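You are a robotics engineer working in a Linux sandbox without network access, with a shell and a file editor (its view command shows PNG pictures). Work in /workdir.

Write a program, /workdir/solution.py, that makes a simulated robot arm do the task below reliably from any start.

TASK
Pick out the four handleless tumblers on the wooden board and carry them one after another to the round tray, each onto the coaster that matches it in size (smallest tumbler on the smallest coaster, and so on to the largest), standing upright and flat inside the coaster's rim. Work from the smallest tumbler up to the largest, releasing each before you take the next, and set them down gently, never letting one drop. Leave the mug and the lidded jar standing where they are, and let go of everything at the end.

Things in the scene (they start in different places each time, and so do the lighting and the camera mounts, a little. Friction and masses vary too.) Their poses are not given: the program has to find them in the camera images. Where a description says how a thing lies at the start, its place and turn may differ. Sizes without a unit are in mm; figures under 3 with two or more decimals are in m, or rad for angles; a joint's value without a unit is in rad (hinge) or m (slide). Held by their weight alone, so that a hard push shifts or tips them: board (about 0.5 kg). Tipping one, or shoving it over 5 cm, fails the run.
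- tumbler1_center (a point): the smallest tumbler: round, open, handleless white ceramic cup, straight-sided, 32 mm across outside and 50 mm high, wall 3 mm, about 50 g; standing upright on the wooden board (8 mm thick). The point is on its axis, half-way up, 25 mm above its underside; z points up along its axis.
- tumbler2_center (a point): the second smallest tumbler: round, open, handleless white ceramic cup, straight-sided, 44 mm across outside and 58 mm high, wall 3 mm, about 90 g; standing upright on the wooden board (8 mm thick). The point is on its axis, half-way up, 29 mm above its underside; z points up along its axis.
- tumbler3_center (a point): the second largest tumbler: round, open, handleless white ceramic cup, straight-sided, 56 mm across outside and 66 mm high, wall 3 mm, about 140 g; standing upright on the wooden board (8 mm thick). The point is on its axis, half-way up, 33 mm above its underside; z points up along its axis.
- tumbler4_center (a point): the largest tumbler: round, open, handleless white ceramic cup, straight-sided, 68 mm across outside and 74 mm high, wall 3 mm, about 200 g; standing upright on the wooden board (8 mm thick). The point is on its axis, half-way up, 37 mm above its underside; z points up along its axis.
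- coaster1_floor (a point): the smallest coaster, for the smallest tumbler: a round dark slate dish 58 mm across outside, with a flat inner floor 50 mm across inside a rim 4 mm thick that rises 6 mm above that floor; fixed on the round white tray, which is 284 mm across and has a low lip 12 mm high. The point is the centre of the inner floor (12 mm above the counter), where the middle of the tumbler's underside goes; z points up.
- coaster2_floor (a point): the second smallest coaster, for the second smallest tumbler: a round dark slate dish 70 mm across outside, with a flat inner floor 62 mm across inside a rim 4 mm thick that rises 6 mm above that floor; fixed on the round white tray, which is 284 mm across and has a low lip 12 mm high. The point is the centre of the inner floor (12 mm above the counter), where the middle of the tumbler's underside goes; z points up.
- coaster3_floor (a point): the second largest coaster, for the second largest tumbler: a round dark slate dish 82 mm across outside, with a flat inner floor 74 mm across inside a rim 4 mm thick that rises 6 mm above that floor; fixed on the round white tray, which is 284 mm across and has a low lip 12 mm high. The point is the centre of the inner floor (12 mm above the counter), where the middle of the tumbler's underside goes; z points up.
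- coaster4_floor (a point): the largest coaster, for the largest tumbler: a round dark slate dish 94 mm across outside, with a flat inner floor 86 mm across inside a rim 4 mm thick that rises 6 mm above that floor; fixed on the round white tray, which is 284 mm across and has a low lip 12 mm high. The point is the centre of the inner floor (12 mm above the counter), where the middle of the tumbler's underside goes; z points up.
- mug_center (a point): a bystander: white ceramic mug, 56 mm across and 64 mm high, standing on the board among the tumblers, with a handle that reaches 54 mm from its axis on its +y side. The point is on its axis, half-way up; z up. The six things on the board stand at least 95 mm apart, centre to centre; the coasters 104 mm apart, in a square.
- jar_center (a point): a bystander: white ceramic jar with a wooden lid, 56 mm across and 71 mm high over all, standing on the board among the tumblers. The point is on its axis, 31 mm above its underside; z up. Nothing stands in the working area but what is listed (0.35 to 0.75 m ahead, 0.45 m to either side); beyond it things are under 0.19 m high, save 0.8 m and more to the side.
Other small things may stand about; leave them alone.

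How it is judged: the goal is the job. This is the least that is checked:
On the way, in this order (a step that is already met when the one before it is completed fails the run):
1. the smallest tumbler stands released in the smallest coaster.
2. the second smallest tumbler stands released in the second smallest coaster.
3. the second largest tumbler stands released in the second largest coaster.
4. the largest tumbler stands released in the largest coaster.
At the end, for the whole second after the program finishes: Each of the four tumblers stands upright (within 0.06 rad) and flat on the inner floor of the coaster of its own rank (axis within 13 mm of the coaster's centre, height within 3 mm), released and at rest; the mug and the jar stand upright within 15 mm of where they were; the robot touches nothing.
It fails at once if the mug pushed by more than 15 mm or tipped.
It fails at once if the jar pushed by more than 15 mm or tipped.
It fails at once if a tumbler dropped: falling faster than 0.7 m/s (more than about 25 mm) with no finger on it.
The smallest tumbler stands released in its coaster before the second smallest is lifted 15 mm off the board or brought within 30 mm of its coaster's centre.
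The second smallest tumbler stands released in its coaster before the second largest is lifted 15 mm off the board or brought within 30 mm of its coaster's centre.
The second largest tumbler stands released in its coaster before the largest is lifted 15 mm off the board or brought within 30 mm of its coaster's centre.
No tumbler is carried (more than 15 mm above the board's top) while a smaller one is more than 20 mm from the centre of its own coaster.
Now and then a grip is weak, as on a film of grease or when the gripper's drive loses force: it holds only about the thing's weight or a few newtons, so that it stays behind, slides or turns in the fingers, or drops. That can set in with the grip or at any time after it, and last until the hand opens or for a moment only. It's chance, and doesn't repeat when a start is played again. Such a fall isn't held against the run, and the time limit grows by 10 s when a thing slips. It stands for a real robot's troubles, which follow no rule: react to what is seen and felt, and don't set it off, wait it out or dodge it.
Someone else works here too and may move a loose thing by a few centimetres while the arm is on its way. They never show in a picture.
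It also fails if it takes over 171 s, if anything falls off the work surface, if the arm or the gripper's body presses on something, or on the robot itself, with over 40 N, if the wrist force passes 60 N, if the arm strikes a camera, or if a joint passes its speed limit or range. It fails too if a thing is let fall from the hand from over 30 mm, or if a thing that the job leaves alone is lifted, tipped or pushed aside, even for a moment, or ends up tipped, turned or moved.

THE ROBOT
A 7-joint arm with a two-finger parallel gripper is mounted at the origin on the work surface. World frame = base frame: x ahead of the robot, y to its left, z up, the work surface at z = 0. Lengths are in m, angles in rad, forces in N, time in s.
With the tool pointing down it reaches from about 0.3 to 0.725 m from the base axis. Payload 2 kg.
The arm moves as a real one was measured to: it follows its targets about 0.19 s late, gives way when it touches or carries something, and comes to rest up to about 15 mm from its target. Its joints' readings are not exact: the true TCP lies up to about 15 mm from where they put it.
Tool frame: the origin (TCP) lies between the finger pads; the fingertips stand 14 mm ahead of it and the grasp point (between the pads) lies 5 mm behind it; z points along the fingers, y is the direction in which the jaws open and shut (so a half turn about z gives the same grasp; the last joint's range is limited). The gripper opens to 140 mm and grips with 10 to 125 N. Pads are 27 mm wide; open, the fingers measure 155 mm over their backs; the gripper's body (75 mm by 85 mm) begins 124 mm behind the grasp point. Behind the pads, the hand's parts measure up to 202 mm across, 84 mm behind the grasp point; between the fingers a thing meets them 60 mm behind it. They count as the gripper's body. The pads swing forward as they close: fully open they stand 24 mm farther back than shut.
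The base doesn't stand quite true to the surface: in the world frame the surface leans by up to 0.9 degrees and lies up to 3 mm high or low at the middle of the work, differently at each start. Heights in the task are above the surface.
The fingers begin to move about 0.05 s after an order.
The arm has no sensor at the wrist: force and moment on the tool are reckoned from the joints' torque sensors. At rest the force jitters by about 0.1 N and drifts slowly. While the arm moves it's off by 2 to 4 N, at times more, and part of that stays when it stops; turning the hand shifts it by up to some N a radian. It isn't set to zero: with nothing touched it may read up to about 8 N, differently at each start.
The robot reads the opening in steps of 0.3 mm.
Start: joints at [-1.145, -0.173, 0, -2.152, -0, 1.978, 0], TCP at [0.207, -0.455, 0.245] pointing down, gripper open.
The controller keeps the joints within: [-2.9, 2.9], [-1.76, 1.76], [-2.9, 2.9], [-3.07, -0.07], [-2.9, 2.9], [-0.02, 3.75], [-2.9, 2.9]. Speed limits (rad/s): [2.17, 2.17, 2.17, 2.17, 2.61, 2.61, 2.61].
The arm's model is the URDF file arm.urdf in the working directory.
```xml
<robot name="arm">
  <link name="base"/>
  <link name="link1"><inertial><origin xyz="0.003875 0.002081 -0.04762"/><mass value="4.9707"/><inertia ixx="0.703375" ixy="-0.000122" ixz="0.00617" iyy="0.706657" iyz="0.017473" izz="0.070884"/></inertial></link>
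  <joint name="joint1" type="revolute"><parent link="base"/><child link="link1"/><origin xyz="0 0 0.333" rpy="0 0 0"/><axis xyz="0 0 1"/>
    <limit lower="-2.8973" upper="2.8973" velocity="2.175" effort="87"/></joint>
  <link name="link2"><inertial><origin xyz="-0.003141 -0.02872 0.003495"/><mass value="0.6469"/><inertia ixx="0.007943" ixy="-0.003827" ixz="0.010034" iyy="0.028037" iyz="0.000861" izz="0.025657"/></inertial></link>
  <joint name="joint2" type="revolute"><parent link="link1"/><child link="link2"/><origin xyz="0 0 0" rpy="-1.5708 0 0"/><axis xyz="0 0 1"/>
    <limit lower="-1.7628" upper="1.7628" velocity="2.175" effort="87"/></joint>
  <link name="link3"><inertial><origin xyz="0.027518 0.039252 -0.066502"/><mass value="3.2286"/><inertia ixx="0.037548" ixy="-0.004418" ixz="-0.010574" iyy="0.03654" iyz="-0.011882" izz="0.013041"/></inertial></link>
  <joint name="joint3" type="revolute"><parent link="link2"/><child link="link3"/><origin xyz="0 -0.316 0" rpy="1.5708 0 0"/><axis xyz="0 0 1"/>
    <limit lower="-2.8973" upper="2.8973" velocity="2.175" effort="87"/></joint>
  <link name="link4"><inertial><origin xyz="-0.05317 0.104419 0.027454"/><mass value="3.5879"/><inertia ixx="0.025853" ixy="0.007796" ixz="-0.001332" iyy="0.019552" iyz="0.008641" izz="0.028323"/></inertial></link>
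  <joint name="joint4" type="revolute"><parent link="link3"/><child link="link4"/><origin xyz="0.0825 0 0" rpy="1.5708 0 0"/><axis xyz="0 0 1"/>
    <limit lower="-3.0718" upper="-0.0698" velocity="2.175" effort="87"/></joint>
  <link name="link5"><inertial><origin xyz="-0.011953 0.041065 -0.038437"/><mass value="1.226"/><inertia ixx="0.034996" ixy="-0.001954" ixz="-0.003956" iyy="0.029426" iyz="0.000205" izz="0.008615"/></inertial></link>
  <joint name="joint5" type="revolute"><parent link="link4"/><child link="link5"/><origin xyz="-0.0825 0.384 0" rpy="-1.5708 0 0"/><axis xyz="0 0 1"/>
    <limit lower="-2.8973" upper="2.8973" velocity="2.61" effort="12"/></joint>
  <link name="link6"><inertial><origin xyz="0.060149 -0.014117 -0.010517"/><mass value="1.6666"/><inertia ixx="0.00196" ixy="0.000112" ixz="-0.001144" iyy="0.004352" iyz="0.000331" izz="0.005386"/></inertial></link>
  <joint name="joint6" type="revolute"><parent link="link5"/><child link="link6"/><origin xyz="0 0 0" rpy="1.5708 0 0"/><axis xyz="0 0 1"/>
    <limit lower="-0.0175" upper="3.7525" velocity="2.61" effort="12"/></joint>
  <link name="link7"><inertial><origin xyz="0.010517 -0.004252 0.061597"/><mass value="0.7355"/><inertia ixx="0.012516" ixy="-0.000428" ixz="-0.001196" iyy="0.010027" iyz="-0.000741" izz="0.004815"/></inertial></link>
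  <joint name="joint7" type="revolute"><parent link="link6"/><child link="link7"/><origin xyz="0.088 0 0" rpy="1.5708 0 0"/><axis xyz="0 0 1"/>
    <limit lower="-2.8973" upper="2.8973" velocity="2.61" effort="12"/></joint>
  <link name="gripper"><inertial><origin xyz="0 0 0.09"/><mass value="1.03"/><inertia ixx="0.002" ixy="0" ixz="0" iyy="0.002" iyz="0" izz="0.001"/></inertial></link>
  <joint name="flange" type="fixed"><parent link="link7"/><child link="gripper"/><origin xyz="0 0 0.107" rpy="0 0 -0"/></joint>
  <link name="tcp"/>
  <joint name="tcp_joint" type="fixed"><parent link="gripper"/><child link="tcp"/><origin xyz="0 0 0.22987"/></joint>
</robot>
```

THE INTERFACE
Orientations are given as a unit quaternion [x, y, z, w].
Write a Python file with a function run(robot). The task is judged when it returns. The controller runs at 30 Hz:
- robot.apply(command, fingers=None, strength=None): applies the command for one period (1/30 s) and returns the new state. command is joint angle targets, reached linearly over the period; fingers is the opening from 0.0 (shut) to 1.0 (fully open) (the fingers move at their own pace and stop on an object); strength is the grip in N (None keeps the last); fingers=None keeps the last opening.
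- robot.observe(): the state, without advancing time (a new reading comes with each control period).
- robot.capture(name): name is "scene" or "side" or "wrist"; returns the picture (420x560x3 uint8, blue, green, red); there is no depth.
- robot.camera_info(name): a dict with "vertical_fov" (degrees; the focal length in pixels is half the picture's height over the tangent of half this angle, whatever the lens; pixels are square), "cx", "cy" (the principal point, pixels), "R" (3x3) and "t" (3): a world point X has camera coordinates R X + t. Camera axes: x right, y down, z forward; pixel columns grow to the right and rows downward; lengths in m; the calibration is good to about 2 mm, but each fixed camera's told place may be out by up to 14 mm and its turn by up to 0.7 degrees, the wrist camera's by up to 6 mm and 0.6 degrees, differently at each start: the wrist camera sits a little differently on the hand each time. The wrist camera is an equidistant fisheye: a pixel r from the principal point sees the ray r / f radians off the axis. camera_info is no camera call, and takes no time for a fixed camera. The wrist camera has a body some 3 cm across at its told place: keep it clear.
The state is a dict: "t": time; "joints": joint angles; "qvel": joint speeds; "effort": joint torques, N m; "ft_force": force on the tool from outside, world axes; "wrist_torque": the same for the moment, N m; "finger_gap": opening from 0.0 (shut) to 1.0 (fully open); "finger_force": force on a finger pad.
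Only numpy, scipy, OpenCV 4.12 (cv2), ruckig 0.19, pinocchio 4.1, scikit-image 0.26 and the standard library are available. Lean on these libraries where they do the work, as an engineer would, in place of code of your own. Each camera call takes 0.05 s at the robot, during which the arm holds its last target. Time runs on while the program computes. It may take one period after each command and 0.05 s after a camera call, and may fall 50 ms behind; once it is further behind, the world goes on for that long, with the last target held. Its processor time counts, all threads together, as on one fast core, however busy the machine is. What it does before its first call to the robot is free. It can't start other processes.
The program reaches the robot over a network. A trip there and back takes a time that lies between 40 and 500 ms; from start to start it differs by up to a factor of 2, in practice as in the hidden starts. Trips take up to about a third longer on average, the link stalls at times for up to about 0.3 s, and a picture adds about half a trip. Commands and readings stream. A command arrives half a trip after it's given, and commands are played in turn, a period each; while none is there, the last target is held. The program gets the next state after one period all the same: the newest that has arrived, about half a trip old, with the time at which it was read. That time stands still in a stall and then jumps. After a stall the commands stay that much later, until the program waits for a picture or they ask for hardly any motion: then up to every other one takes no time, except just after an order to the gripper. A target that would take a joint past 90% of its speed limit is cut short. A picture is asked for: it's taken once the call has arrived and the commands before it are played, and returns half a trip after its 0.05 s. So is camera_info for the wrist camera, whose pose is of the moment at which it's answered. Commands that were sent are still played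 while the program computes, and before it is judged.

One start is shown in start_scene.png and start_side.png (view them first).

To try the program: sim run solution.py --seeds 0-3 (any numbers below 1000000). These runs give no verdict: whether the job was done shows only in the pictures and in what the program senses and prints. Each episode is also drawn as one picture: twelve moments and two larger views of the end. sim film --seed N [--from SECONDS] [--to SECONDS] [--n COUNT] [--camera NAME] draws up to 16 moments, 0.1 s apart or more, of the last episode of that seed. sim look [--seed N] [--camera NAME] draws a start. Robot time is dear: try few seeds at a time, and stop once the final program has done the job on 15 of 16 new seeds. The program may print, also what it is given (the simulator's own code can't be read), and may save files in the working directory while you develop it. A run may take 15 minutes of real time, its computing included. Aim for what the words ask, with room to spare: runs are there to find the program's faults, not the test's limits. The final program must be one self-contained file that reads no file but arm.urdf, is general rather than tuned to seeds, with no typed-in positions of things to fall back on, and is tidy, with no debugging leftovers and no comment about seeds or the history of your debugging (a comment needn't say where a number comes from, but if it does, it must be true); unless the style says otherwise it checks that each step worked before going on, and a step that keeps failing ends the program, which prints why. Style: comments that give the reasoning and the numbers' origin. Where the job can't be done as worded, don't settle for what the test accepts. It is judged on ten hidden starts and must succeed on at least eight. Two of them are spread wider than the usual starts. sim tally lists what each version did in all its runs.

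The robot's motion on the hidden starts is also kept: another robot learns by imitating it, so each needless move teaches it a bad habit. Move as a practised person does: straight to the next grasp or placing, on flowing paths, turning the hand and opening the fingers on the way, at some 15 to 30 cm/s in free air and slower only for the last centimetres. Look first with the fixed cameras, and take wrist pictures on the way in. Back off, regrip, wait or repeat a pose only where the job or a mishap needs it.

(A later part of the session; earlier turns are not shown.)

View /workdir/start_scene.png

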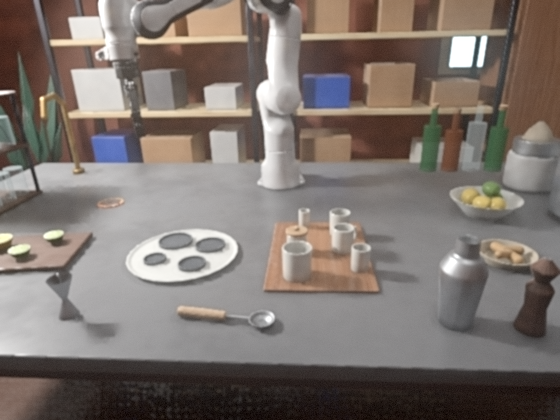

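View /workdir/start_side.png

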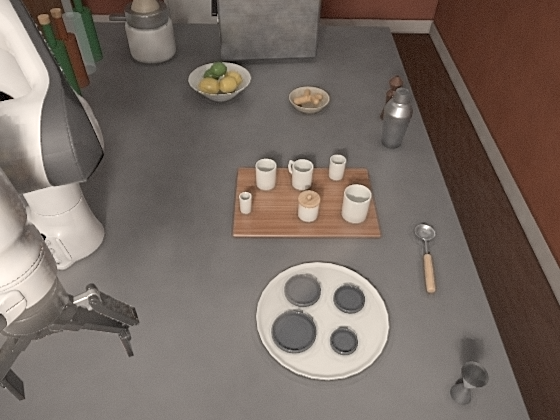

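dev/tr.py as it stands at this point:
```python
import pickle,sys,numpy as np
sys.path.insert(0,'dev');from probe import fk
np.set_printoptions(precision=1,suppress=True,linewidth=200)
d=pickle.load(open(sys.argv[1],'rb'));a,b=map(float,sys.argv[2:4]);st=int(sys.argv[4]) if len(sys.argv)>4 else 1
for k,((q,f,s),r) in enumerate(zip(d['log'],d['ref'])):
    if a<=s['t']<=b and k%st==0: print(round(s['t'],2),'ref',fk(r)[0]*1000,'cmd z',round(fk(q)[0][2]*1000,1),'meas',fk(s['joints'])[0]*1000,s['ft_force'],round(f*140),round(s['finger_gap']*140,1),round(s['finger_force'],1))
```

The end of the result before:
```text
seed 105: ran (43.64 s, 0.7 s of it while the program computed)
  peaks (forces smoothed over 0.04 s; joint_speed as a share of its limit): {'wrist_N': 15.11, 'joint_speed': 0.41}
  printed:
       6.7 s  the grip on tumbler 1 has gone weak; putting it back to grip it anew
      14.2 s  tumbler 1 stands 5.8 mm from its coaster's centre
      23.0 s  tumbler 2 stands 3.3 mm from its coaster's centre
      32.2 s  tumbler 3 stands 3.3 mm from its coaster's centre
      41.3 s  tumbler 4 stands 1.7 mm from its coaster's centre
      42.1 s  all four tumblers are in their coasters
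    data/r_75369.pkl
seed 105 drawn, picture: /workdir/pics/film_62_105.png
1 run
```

```bash
cd /workdir && python dev/tr.py data/r_75369.pkl 11.3 14.4 1; cat dev/replay.py; sed -n 575,656p solution.py
```

```text
11.86 ref [ 377.5 -199.4   92.6] cmd z 90.5 meas [ 376.6 -198.6   91.9] [ 4.6 -1.1  2.6] 0 29.0 39.1
11.89 ref [ 377.7 -199.5   92.4] cmd z 85.8 meas [ 376.6 -198.6   91.9] [ 4.7 -1.1  2.7] 0 29.0 39.1
11.93 ref [ 378.1 -199.9   91.8] cmd z 81.0 meas [ 376.6 -198.6   91.9] [ 4.6 -1.1  2.6] 0 29.0 39.1
11.97 ref [ 378.8 -200.5   90.8] cmd z 76.9 meas [ 376.6 -198.6   91.9] [ 4.7 -1.1  2.6] 0 29.0 39.1
12.0 ref [ 379.9 -201.4   89.2] cmd z 73.3 meas [ 376.6 -198.6   91.9] [ 4.7 -1.   2.5] 0 29.0 39.1
12.03 ref [ 381.  -202.4   87. ] cmd z 69.7 meas [ 376.6 -198.6   91.9] [ 4.8 -0.9  2.6] 0 29.0 39.1
12.03 ref [ 382.1 -203.5   84.4] cmd z 66.2 meas [ 376.6 -198.6   91.9] [ 4.8 -0.9  2.6] 0 29.0 39.1
12.05 ref [ 383.1 -204.4   81.2] cmd z 63.6 meas [ 376.6 -198.6   91.9] [ 4.7 -0.9  2.6] 0 29.0 39.1
12.08 ref [ 383.9 -205.    77.6] cmd z 60.6 meas [ 376.6 -198.6   91.9] [ 4.8 -0.9  2.5] 0 29.0 39.1
12.12 ref [ 384.3 -205.4   73.8] cmd z 58.1 meas [ 376.6 -198.6   91.9] [ 4.6 -1.   2.7] 0 29.0 39.1
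12.15 ref [ 384.4 -205.5   70.1] cmd z 56.0 meas [ 376.5 -198.6   91.8] [ 4.7 -1.   2.7] 0 29.0 39.1
12.18 ref [ 384.5 -205.6   66.4] cmd z 55.0 meas [ 376.6 -198.6   91.5] [ 4.1 -0.7  2.9] 0 29.0 39.1
12.24 ref [ 384.5 -205.6   63.2] cmd z 54.8 meas [ 377.5 -199.1   90.2] [ 4.1 -0.7  3.8] 0 29.0 39.1
12.28 ref [ 384.5 -205.6   60.4] cmd z 54.8 meas [ 378.5 -199.8   88.7] [ 3.9 -0.9  4.3] 0 29.0 39.1
12.33 ref [ 384.5 -205.6   58.1] cmd z 54.8 meas [ 380.8 -201.3   84.9] [ 5.5 -1.2  3.4] 0 29.0 39.1
12.37 ref [ 384.5 -205.6   56.4] cmd z 54.6 meas [ 382.  -202.3   82. ] [6.  0.  2.8] 0 29.0 39.1
12.38 ref [ 384.5 -205.6   55.2] cmd z 53.6 meas [ 382.3 -202.5   81.2] [6.  0.2 2.7] 0 29.0 39.1
12.39 ref [ 384.5 -205.6   54.3] cmd z 51.9 meas [ 382.8 -203.    79.5] [ 6.6 -0.4  2.4] 0 29.0 39.1
12.43 ref [ 384.5 -205.6   53.6] cmd z 50.1 meas [ 383.5 -203.6   75.9] [ 5.7 -1.4  2.8] 0 29.0 39.1
12.47 ref [ 384.5 -205.6   53. ] cmd z 48.9 meas [ 384.1 -204.1   70.2] [ 5.8 -2.   2. ] 0 29.0 39.1
12.47 ref [ 384.5 -205.6   52.3] cmd z 48.1 meas [ 384.1 -204.1   70.2] [ 5.8 -2.   2. ] 0 29.0 39.1
12.47 ref [ 384.5 -205.6   51.6] cmd z 47.5 meas [ 384.1 -204.1   70.2] [ 5.8 -2.   2. ] 0 29.0 39.1
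12.47 ref [ 384.5 -205.6   51. ] cmd z 46.8 meas [ 384.1 -204.1   70.2] [ 5.8 -2.   2. ] 0 29.0 39.1
12.47 ref [ 384.5 -205.6   50.3] cmd z 46.1 meas [ 384.1 -204.1   70.2] [ 5.8 -2.   2. ] 0 29.0 39.1
12.66 ref [ 384.5 -205.6   49.6] cmd z 45.5 meas [ 384.2 -204.1   55. ] [ 5.9 -2.5  1. ] 0 29.0 39.1
12.69 ref [ 384.5 -205.6   49. ] cmd z 44.8 meas [ 384.1 -204.    53.8] [ 5.8 -2.6  0.8] 0 29.0 39.1
12.73 ref [ 384.5 -205.6   48.3] cmd z 44.1 meas [ 384.  -204.    52.9] [ 4.5 -2.   7. ] 0 29.0 39.9
12.77 ref [ 384.5 -205.6   47.6] cmd z 43.5 meas [ 384.2 -204.1   52.9] [ 5.9 -2.6  2.3] 0 29.0 39.1
12.8 ref [ 384.5 -205.6   47. ] cmd z 42.8 meas [ 384.4 -204.2   53. ] [ 5.7 -2.2  1.1] 0 29.0 39.1
12.83 ref [ 384.5 -205.6   46.3] cmd z 42.1 meas [ 384.5 -204.3   53. ] [ 5.9 -2.5  1.2] 0 29.0 39.1
12.87 ref [ 384.5 -205.6   45.6] cmd z 41.5 meas [ 384.6 -204.3   53. ] [ 5.9 -2.3  1.1] 0 29.0 39.1
12.88 ref [ 384.5 -205.6   45. ] cmd z 40.8 meas [ 384.6 -204.3   53. ] [ 5.9 -2.3  1.1] 0 29.0 39.1
12.88 ref [ 384.5 -205.6   44.3] cmd z 40.1 meas [ 384.6 -204.3   53. ] [ 5.8 -2.3  1. ] 0 29.0 39.1
12.92 ref [ 384.5 -205.6   43.6] cmd z 39.5 meas [ 384.6 -204.3   52.9] [ 5.2 -2.2  3.7] 0 29.0 39.3
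12.95 ref [ 384.5 -205.6   43. ] cmd z 38.8 meas [ 384.7 -204.4   52.9] [ 5.4 -2.3  3. ] 0 29.0 39.3
13.03 ref [ 384.5 -205.6   42.3] cmd z 38.2 meas [ 385.1 -204.6   52.8] [ 5.  -2.2  3.9] 0 29.0 39.4
13.05 ref [ 384.5 -205.6   41.6] cmd z 37.5 meas [ 385.2 -204.6   52.8] [ 4.8 -1.9  4.3] 0 29.0 39.4
13.08 ref [ 384.5 -205.6   41. ] cmd z 36.8 meas [ 385.4 -204.7   52.8] [ 4.7 -1.8  4.5] 0 29.0 39.4
13.12 ref [ 384.5 -205.6   40.3] cmd z 36.2 meas [ 385.6 -204.9   52.8] [ 4.6 -1.6  5. ] 0 29.0 39.5
13.16 ref [ 384.5 -205.6   39.6] cmd z 35.5 meas [ 385.9 -205.    52.8] [ 4.5 -1.4  5.5] 0 29.0 39.5
13.19 ref [ 384.5 -205.6   39. ] cmd z 34.8 meas [ 386.1 -205.1   52.8] [ 4.  -1.2  6.1] 0 29.0 39.6
13.23 ref [ 384.5 -205.6   38.3] cmd z 34.2 meas [ 386.3 -205.2   52.7] [ 4.  -1.2  6.7] 0 29.0 39.6
13.27 ref [ 384.5 -205.6   37.6] cmd z 33.5 meas [ 386.5 -205.3   52.7] [ 3.9 -1.   7.3] 0 29.0 39.7
13.3 ref [ 384.5 -205.6   37. ] cmd z 32.8 meas [ 386.7 -205.5   52.7] [ 3.6 -1.   7.6] 0 29.0 39.7
13.33 ref [ 384.5 -205.6   36.3] cmd z 32.2 meas [ 386.9 -205.6   52.7] [ 3.4 -1.1  8.1] 0 29.0 39.8
13.37 ref [ 384.5 -205.6   35.6] cmd z 31.5 meas [ 387.1 -205.7   52.7] [ 3.2 -0.9  8.6] 0 29.0 39.8
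13.38 ref [ 384.5 -205.6   35. ] cmd z 30.8 meas [ 387.2 -205.7   52.7] [ 3.2 -0.9  8.6] 0 29.0 39.8
13.4 ref [ 384.5 -205.6   34.3] cmd z 30.2 meas [ 387.3 -205.8   52.7] [ 2.9 -0.9  9.2] 0 29.0 39.8
13.43 ref [ 384.5 -205.6   33.6] cmd z 29.5 meas [ 387.5 -205.9   52.7] [ 2.9 -1.   9.7] 0 29.0 39.9
13.48 ref [ 384.5 -205.6   33. ] cmd z 30.9 meas [ 387.8 -206.    52.7] [ 2.7 -0.9 10. ] 0 29.0 40.0
13.52 ref [ 384.5 -205.6   52.7] cmd z 54.8 meas [ 388.  -206.1   52.6] [ 2.9 -0.8 10.4] 58 29.0 40.0
13.54 ref [ 384.5 -205.6   52.7] cmd z 56.5 meas [ 388.2 -206.2   52.6] [ 3.  -0.8 11. ] 58 29.0 40.1
13.57 ref [ 384.5 -205.6   52.7] cmd z 57.2 meas [ 388.3 -206.3   52.6] [ 2.9 -0.7 11.3] 58 29.0 40.1
13.6 ref [ 384.5 -205.6   52.7] cmd z 57.5 meas [ 388.4 -206.4   52.6] [ 2.5 -0.5 11.6] 58 29.0 40.1
13.67 ref [ 384.5 -205.6   52.7] cmd z 57.7 meas [ 388.7 -206.5   52.6] [ 2.3 -0.8 13. ] 58 29.0 40.2
13.7 ref [ 384.5 -205.6   52.7] cmd z 57.7 meas [ 388.9 -206.6   52.6] [ 2.3 -0.8 13.3] 58 29.0 40.2
13.72 ref [ 384.5 -205.6   52.7] cmd z 57.8 meas [ 388.9 -206.6   52.6] [ 2.1 -0.7 13.6] 58 29.0 40.2
14.24 ref [ 384.5 -205.6   52.7] cmd z 61.7 meas [ 384.  -204.    50.4] [ 5.2 -2.3  2.1] 58 58.1 0.0
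14.28 ref [ 384.5 -205.6   52.9] cmd z 66.3 meas [ 384.  -204.    50.6] [ 5.1 -2.3  1.8] 58 58.1 0.0
14.33 ref [ 384.5 -205.6   53.5] cmd z 71.5 meas [ 384.  -204.    50.9] [ 5.2 -2.2  1.7] 58 58.1 0.0
14.37 ref [ 384.5 -205.6   54.7] cmd z 77.5 meas [ 384. -204.   51.] [ 5.  -2.   1.5] 58 58.1 0.0
14.39 ref [ 384.5 -205.6   56.7] cmd z 83.5 meas [ 384.  -204.    51.1] [ 5.1 -1.9  1.4] 58 58.1 0.0
import sys,types,pickle,numpy as np,cv2,time
mod=types.ModuleType('sol');sys.modules['sol']=mod
exec(compile(open('solution.py').read(),'solution.py','exec'),mod.__dict__)
def circ(im,view,c,r,col,S=1,lean=np.eye(3)):
    cv2.polylines(im,[np.round(((view.project(c+r*mod.unit(mod.around(40))@lean.T)+.5)*S-.5)*16).astype('i4')],True,col,1,cv2.LINE_AA,4)
COL=[(0,0,255),(0,200,0),(255,0,0),(255,0,255),(255,255,0),(0,255,255)]
class Play:
    def __init__(s,d): s.d=d;s.n=0;s.k=0;s.s=d['pics'][0]['a']
    def observe(s): return s.s
    def camera_info(s,n): return s.d['info'][n]
    def capture(s,n):
        if s.n>=len(s.d['pics']): raise mod.Failure('end of recording')
        p=s.d['pics'][s.n];s.n+=1;s.k=p['k'];s.s=p['b'];s.im=p['im'];return p['im']
    def apply(s,*a):
        lim=s.d['pics'][s.n]['k'] if s.n<len(s.d['pics']) else len(s.d['log'])
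        if s.k<lim: s.s=s.d['log'][s.k][2];s.k+=1
        return s.s
I=[];B=[];mod.AIM_TOLERANCE=1
ft=mod.fit_tumbler
def f2(view,t,*a):
    t0=time.process_time();r=ft(view,t,*a);im=cv2.resize(P.im,None,fx=2,fy=2,interpolation=cv2.INTER_CUBIC)
    circ(im,view,r[0],t.radius,COL[0],2,r[1]);circ(im,view,r[0]+r[1][:,2]*t.height,t.radius,COL[1],2,r[1]);I.append(im[280:720,420:860]);return r
mod.fit_tumbler=f2
lv=mod.locate_vessels
def l2(view,V,*a):
    r=lv(view,V,*a);im=P.im.copy()
    for v in V: circ(im,view,v.base+v.rim_height*mod.UP,v.radius,(0,220,0) if v.seen else (0,0,255))
    B.append(im[:380,40:520]);return r
mod.locate_vessels=l2
rel=mod.Job.release
mod.Job.release=lambda *a: rel(*a) or True
for f in sys.argv[1:]:
    print(f);P=Play(pickle.load(open(f,'rb')));mod.run(P)
for n,L in(('z',I),('b',B)):
    while len(L)%4:L.append(L[0]*0)
    cv2.imwrite(f'pics/{n}.png',np.vstack([np.hstack(L[k:k+4]) for k in range(0,len(L),4)]))
    # Pictures disagree a little on the direction, so a find also counts for its neighbours.
    nearby = maximum_filter1d(evidence, 5, mode="wrap")
    return np.where(nearby > 0.3, nearby, evidence)


def fit_tumbler(view, tumbler, bases, leans, unlikely, spread):
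    """Measure a tumbler at the fingers, starting from the best of the poses offered.

    Here it lies in the hand's shadow and its rim need not be bright. What shows in any
    light is the foot against the coaster, the near rim against the dark inside, and the
    dark seam round its floor. Returns its base, its lean and the share of edges found.
    """
    towards_camera = (view.eye - bases[unlikely.argmin()]) @ leans[unlikely.argmin()]
    near = np.arctan2(towards_camera[1], towards_camera[0]) + np.linspace(-1.1, 1.1, 28)
    radius, top = tumbler.radius - FACETS, tumbler.height * UP
    curves = [circle_curve(0 * UP, radius - FOOT_ROUNDING, near, view.light, "bright"),
              circle_curve(top, radius - WALL, near, view.light, "dark"),
              circle_curve(CUP_FLOOR * UP, radius - WALL, near[4:-4] + np.pi, view.light, "dark")]
    # On the far rim, inner and outer edge look alike: good for the rough choice only.
    far_rim = [circle_curve(top, r, near[::3] + np.pi, view.light, "either") for r in (radius, radius - WALL)]
    best = (edge_scores(view, curves + far_rim, leans, bases) - unlikely).argmax()

    def pose(change):
        return bases[best] + change[:3], pin.exp3(np.r_[change[3:], 0]) @ leans[best]

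    def model(change):
        base, lean = pose(change)
        return [curve.moved(lean, base) for curve in curves]

    change, on_edge, in_view = fit_edges(view, model, spread, (2.5, 2))
    return *pose(change), np.concatenate(on_edge).sum() / max(np.concatenate(in_view).sum(), 50)


def locate_held(view, tumbler, base, axes):
    """A held tumbler can slide down or along the pads, or turn about the line through them."""
    slide, along, turn = np.array(list(itertools.product(
        np.r_[0, np.arange(0.007, 0.032, 0.003)], np.linspace(-0.006, 0.006, 9), np.linspace(-0.4, 0.4, 17)))).T
    leans = Rotation.from_rotvec(turn[:, None] * axes[:, 1]).as_matrix() @ tilt_to(-axes[:, 2])
    pivot = tumbler.height - HELD_BELOW_RIM
    bases = base + (slide - pivot)[:, None] * axes[:, 2] + along[:, None] * axes[:, 0] - pivot * leans[:, :, 2]
    # Mostly it sits as it was picked up; a slip has to explain the picture clearly better.
    moved = 15 * np.abs(slide) + 30 * np.abs(along) + np.abs(turn)
    unlikely = np.minimum(moved, 0.1 + 0.15 * moved)
    return fit_tumbler(view, tumbler, bases, leans, unlikely, [0.0005, 0.0005, 0.0002, 0.01, 0.01])


def locate_released(view, tumbler, floor, lean):
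    """A released tumbler stands on the coaster's floor, or leans with one side on its rim."""
    steps = np.linspace(-0.021, 0.021, 29)
    offsets = np.array([(x, y, 0) for x in steps for y in steps])
    distance = np.linalg.norm(offsets, axis=1)
    raised = (distance > COASTER_PLAY) * (COASTER_TOP - COASTER_FLOOR)
    slope = raised / np.maximum(2 * tumbler.radius + COASTER_PLAY - distance, 0.01)
    leans = lean @ Rotation.from_rotvec(np.cross(offsets, UP) * (slope / (distance + 1e-9))[:, None]).as_matrix()
    bases = floor + (offsets + (slope * tumbler.radius)[:, None] * UP) @ lean.T
    return fit_tumbler(view, tumbler, bases, leans, 3 * distance, [0.001, 0.001, 0.0004, 0.008, 0.008])


def locate_fallen(view, tumbler):
    """Look for a tumbler that got away: its base and lean, or None if it stands nowhere near.

    It may have landed on the counter, the board, the tray or a coaster, or lean across
    an edge. Each likely rim is therefore checked against the whole cup, at several tilts.
    """
    search = Search(view, tumbler.base, 0.16, margin=0.042)
    tilts = np.linspace(-0.24, 0.24, 9)
    poses = np.array(list(itertools.product(*[(-0.0015, 0, 0.0015)] * 2, tilts, tilts)))
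    leans = Rotation.from_rotvec(np.c_[poses[:, 2:], np.zeros(len(poses))]).as_matrix()
    rims = []
    for level in tumbler.base[2] + np.array([-0.007, 0.0, 0.007]):
        score, in_view = rim_score(search, tumbler, level)
        score /= np.maximum(in_view, 0.7)
        rims += [(value, np.r_[xy, level + tumbler.height]) for value, xy in search.peaks(score, 4) if value > RIM_SEEN]
    fits = []
    for value, top in rims:
        bases = top + poses[:, :3] * (1, 1, 0) - tumbler.height * leans[:, :, 2]
        base, lean, support = fit_tumbler(view, tumbler, bases, leans, 0.5 * np.linalg.norm(poses[:, 2:], axis=1),
                                          [0.001, 0.001, 0.001, 0.008, 0.008])
        if support > 0.55 and support + value > 1.3:  # a real cup scores near 1 on both
            fits.append((support + value - np.arccos(min(lean[2, 2], 1.0)), base, lean))
    return max(fits, key=lambda fit: fit[0])[1:] if fits else None
```

```bash
cd /workdir && python dev/replay.py data/r_75369.pkl; sed -n 378,440p solution.py; sed -n 955,1030p solution.py
```

View /workdir/pics/z.png

```text
data/r_75369.pkl
    change, on_edge, _ = fit_edges(view, model, [0.004] * 3 + [0.005], (3, 2))
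    turn = pin.exp3(change[3] * UP)
    return turn.T @ rotation, turn.T @ (eye - coarse - change[:3]), np.concatenate(on_edge).mean()


def survey_tray(view):
    """Find the tray and tell its coasters apart in a fixed camera's picture."""
    search = Search(view, WORK_CENTRE, WORK_HALF, pixel=0.003, margin=0.16)
    score, _ = search.circle(view.white, TRAY_LIP, around(32), step(TRAY_RADIUS, 0.009), 0.3)
    (_, middle), = search.peaks(score, 1)

    search = Search(view, middle, 0.10)
    darkness = [-search.circle(view.light, COASTER_TOP - 0.004, around(20), step(r, 0.004), 0.6)[0]
                for r in COASTER_RADII]
    # Try every turn of the square and every order of the sizes on its corners.
    darkness = np.array([cv2.dilate(d, np.ones((5, 5), np.uint8)) for d in darkness])
    turns = around(120)
    cells = np.round((middle + COASTER_RING * unit(turns)[:, :2] - search.nodes[0, 0])
                     / (search.pixel * search.STRIDE)).astype(int)
    on_ring = darkness[:, cells[:, 0], cells[:, 1]]
    orders = np.array([(0,) + order for order in itertools.permutations((1, 2, 3))])
    corners = (np.arange(120)[:, None, None] + 30 * orders) % 120
    scores = on_ring[np.arange(4), corners].mean(-1)
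    tray = Tray(np.r_[middle, 0.0], turns[corners.reshape(-1, 4)[scores.argmax()]])
    return fit_tray(view, tray, [0.01, 0.01, 1e-4, 0.1, 1e-4, 1e-4])[0], scores.max()


def fit_tray(view, tray, spread, reaches=(4, 2.5, 2)):
    """Fit the tray's lip and the four coasters as one body; returns it and its support."""
    lip, ring = around(72), around(36)

    def moved(change):
        return Tray(tray.centre + change[:3], tray.angles + change[3], pin.exp3(np.r_[change[4:], 0]) @ tray.lean)

    def wall(centre, radius, angles, low, high, lean, kind):
        # A low wall shows its foot on the side that faces the camera, else its top.
        curve = circle_curve(centre, radius, angles, view.light, kind, lean)
        facing = ((view.eye - curve.points) * curve.outward).sum(1) > 0
        curve.points += np.where(facing, low, high)[:, None] * lean[:, 2]
        return curve

    def model(change):
        t = moved(change)
        return [wall(t.centre, TRAY_RADIUS - 0.0005, lip, 0.0, TRAY_LIP, t.lean, "bright")] + [
            wall(t.floor(k), r, ring, COASTER_FOOT - COASTER_FLOOR, COASTER_TOP - COASTER_FLOOR, t.lean, "dark")
            for k, r in enumerate(COASTER_RADII)]

    change, on_edge, in_view = fit_edges(view, model, spread, reaches)
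    return moved(change), np.concatenate(on_edge).sum() / max(np.concatenate(in_view).sum(), 50)


def locate_tray(view, tray):
    """Find the tray again in a wrist picture."""
    uncertainty = 0.06  # the side camera's error and the joint readings' together, and more
    search = Search(view, tray.centre, uncertainty, pixel=0.0012, margin=0.15)
    best = (-np.inf, None)
    for z in tray.centre[2] + np.array([-0.012, 0, 0.012]):
        score = search.circle(view.light, z + TRAY_LIP, around(40), step(TRAY_RADIUS, 0.004), 0.3)[0]
        for k, r in enumerate(COASTER_RADII):
            nearby = Search(view, tray.floor(k), uncertainty, pixel=0.0012, margin=0.15)
            score -= 0.4 * nearby.circle(view.light, z + COASTER_TOP, around(16), step(r, 0.003), 0.4)[0]
        (value, xy), = search.peaks(score, 1)
        if value > best[0]:
        tcp, axes = self.arm.frame()
        view = View(image, self.wrist_info, axes @ self.mount[0], tcp + axes @ self.mount[1])
        view.hide_hand(tcp, axes, self.arm.gap)
        return view

    def look_for(self, tumbler):
        """Bring the tumbler's place, and its neighbours', up to date from a wrist picture."""
        view = self.look()
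        if tumbler.fallen:
            self.look_for_fallen(view, tumbler)
            return
        waiting = [v for v in self.vessels if v not in self.placed]
        locate_vessels(view, waiting, first=not self.board_seen)
        self.board_seen |= any(v.seen for v in waiting)
        self.tell_mug_from_tumbler(view, weight=1.0)

    def look_for_fallen(self, view, tumbler):
        over_tray = np.linalg.norm((tumbler.base - self.tray.centre)[:2]) < TRAY_RADIUS
        if over_tray:
            self.update_tray(view)
        unmasked = view.clear.copy()
        # Other openings and the coasters' edges could all pass for its rim.
        for v in self.vessels:
            if v is not tumbler:
                view.hide_cylinder(v.base + v.rim_height * UP, v.radius, 0.0)
        for k, radius in enumerate(COASTER_RADII if self.tray_seen else []):
            view.hide_circle(self.tray.floor(k), radius - 0.001)
        found = locate_fallen(view, tumbler)
        tumbler.seen = found is not None
        if tumbler.seen:
            tumbler.base, tumbler.lean = found
            if tumbler.lean[2, 2] > np.cos(0.1):  # upright: its rim's size then gives the height
                upright = replace(tumbler, lean=np.eye(3))
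                locate_vessels(view, [upright], first=False)
                if upright.seen and np.linalg.norm((upright.base - tumbler.base)[:2]) < 0.01:
                    tumbler.base, tumbler.lean = upright.base, upright.lean
        # At its own coaster the floor's height is known, which allows a finer measurement.
        floor = self.tray.floor(self.tumblers.index(tumbler))
        if self.tray_seen and np.linalg.norm((tumbler.base - floor)[:2]) < 0.02:
            view.clear = unmasked
            base, lean, support = locate_released(view, tumbler, floor, self.tray.lean)
            if support > STANDING:
                tumbler.base, tumbler.lean, tumbler.seen = base, lean, True

    def tell_mug_from_tumbler(self, view, weight):
        """The mug and the third tumbler differ only in the handle."""
        twin, mug = self.tumblers[2], self.mug
        if twin in self.placed:
            return
        for v in self.vessels:
            view.hide_cylinder(v.base, v.radius, v.height)
        for v in (twin, mug):
            if v.seen:
                v.handle_votes += weight * handle_evidence(view, v)
        if twin.handle_votes.max() > mug.handle_votes.max():
            for name in ("base", "doubt", "seen", "handle_votes"):
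                vars(twin)[name], vars(mug)[name] = vars(mug)[name], vars(twin)[name]

    def might_be_mug(self, tumbler):
        return tumbler is self.tumblers[2] and self.mug.handle_votes.max() - tumbler.handle_votes.max() < 0.4

    def update_tray(self, view):
        for other in self.placed:
            view.hide_cylinder(other.base, other.radius, other.height)
        tray, support = locate_tray(view, self.tray)
        if support < 0.6:
            return False
        for other in self.placed:
            other.base = other.base + tray.centre - self.tray.centre
        self.tray, self.tray_seen = tray, True
        return True

    # ---- Keeping clear ----

    def discs(self, skip=None):
        """Everything that stands about, as rows of x, y, radius and top."""
Traceback (most recent call last):
  File "/workdir/dev/replay.py", line 33, in <module>
    print(f);P=Play(pickle.load(open(f,'rb')));mod.run(P)
                                               ~~~~~~~^^^
  File "solution.py", line 1301, in run
    job.transfer(rank)
    ~~~~~~~~~~~~^^^^^^
  File "solution.py", line 1277, in transfer
    self.approach(tumbler)
    ~~~~~~~~~~~~~^^^^^^^^^
  File "solution.py", line 1103, in approach
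    self.look_for(tumbler)
    ~~~~~~~~~~~~~^^^^^^^^^
  File "solution.py", line 967, in look_for
    locate_vessels(view, waiting, first=not self.board_seen)
    ~~~~~~~~~~~~~~^^^^^^^^^^^^^^^^^^^^^^^^^^^^^^^^^^^^^^^^^^
TypeError: l2() got an unexpected keyword argument 'first'
```

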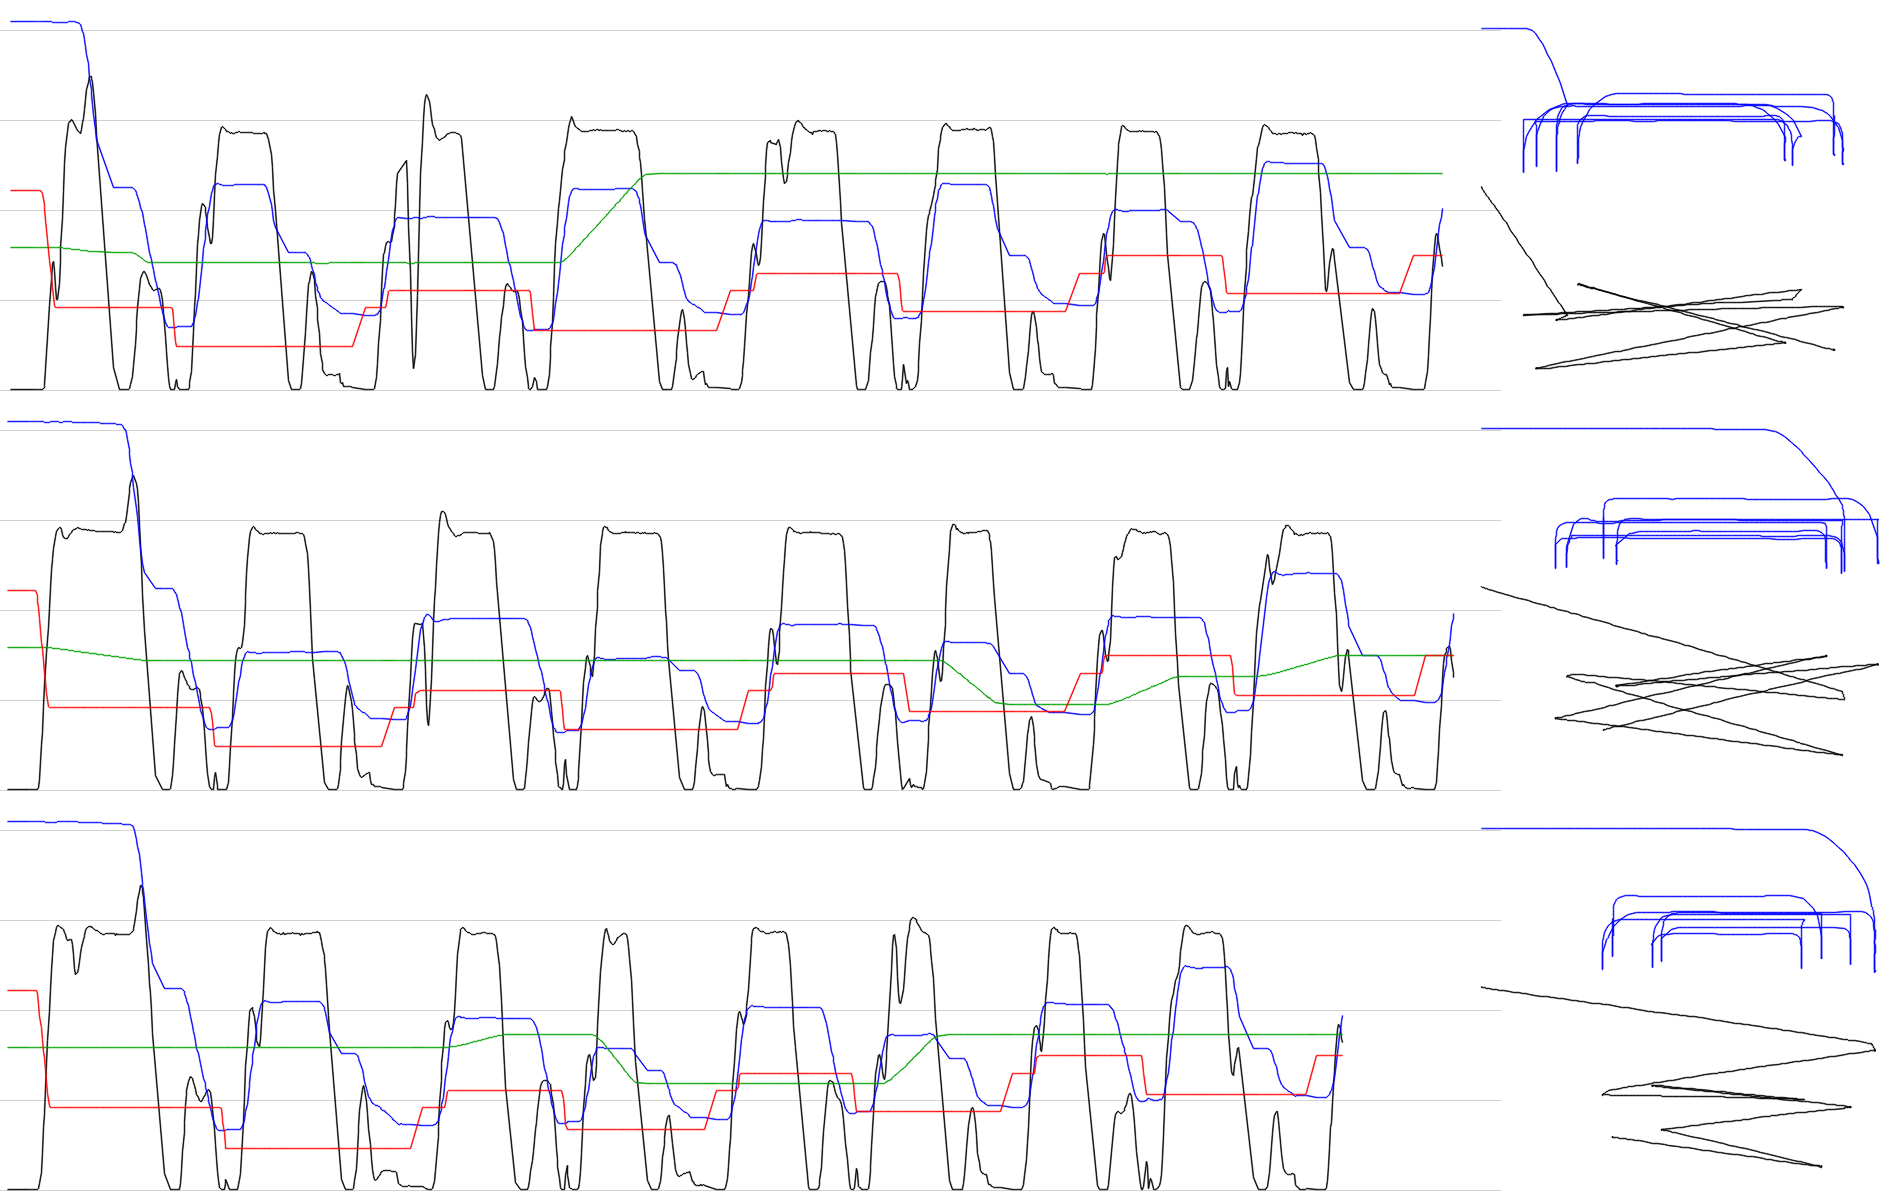

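```bash
cd /workdir && sed -i 's/def l2(view,V,\*a):/def l2(view,V,*a,**k):/; s/r=lv(view,V,\*a)/r=lv(view,V,*a,**k)/' dev/replay.py && python - <<'E'
s=open('dev/replay.py').read()
s=s.replace("rel=mod.Job.release\n","""lt=mod.locate_tray
T=[]
def lt2(view,tray):
    t,sup=lt(view,tray);im=cv2.resize(P.im,None,fx=3,fy=3,interpolation=cv2.INTER_CUBIC)
    print('tray',(t.centre*1000).round(1),np.degrees(t.lean[:2,2]).round(2),np.degrees(t.angles[0]).round(1),round(sup,2),'floor0',(t.floor(0)*1000).round(1))
    circ(im,view,t.centre,.142,COL[0],3,t.lean);circ(im,view,t.centre+.012*mod.UP,.142,COL[1],3,t.lean)
    for k,r in enumerate(mod.COASTER_RADII): circ(im,view,t.floor(k)+.006*mod.UP,r,COL[4],3,t.lean)
    T.append(im[350:1000,700:1500]);cv2.imwrite('pics/t.png',np.vstack([np.hstack((T+[T[0]*0]*3)[k:k+2]) for k in (0,2)]));return t,sup
mod.locate_tray=lt2
rel=mod.Job.release
""")
open('dev/replay.py','w').write(s)
E
python dev/replay.py data/r_75369.pkl; sed -n 440,447p solution.py
```

```text
data/r_75369.pkl
   6.7 s  the grip on tumbler 1 has gone weak; putting it back to grip it anew
tray [ 440.  -254.2    1.4] [-0.84  0.74] 138.5 0.9 floor0 [ 384.8 -205.3   12. ]
  14.2 s  tumbler 1 stands 5.8 mm from its coaster's centre
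tray [ 437.4 -254.9    3.9] [-0.82  1.57] 137.1 0.88 floor0 [ 383.4 -204.5   13.8]
  23.0 s  tumbler 2 stands 3.3 mm from its coaster's centre
tray [ 435.9 -256.3    2.5] [-0.4  1.7] 136.7 0.95 floor0 [ 382.2 -205.6   12.6]
  32.2 s  tumbler 3 stands 3.3 mm from its coaster's centre
tray [ 436.3 -256.7    4.2] [-0.25  1.83] 137.0 0.95 floor0 [ 382.4 -206.3   14.3]
  41.3 s  tumbler 4 stands 1.7 mm from its coaster's centre
  42.1 s  all four tumblers are in their coasters
        if value > best[0]:
            best = (value, np.r_[xy, z])
    return fit_tray(view, Tray(best[1], tray.angles, tray.lean), [0.005, 0.005, 0.008, 0.02, 0.012, 0.012], (6, 3, 2))


def assign(options):
    """Pick one (score, xy) for each vessel: the best set in which no two are too close."""
    chosen = np.indices([len(o) for o in options]).reshape(len(options), -1)
```

View /workdir/pics/z.png

View /workdir/pics/t.png

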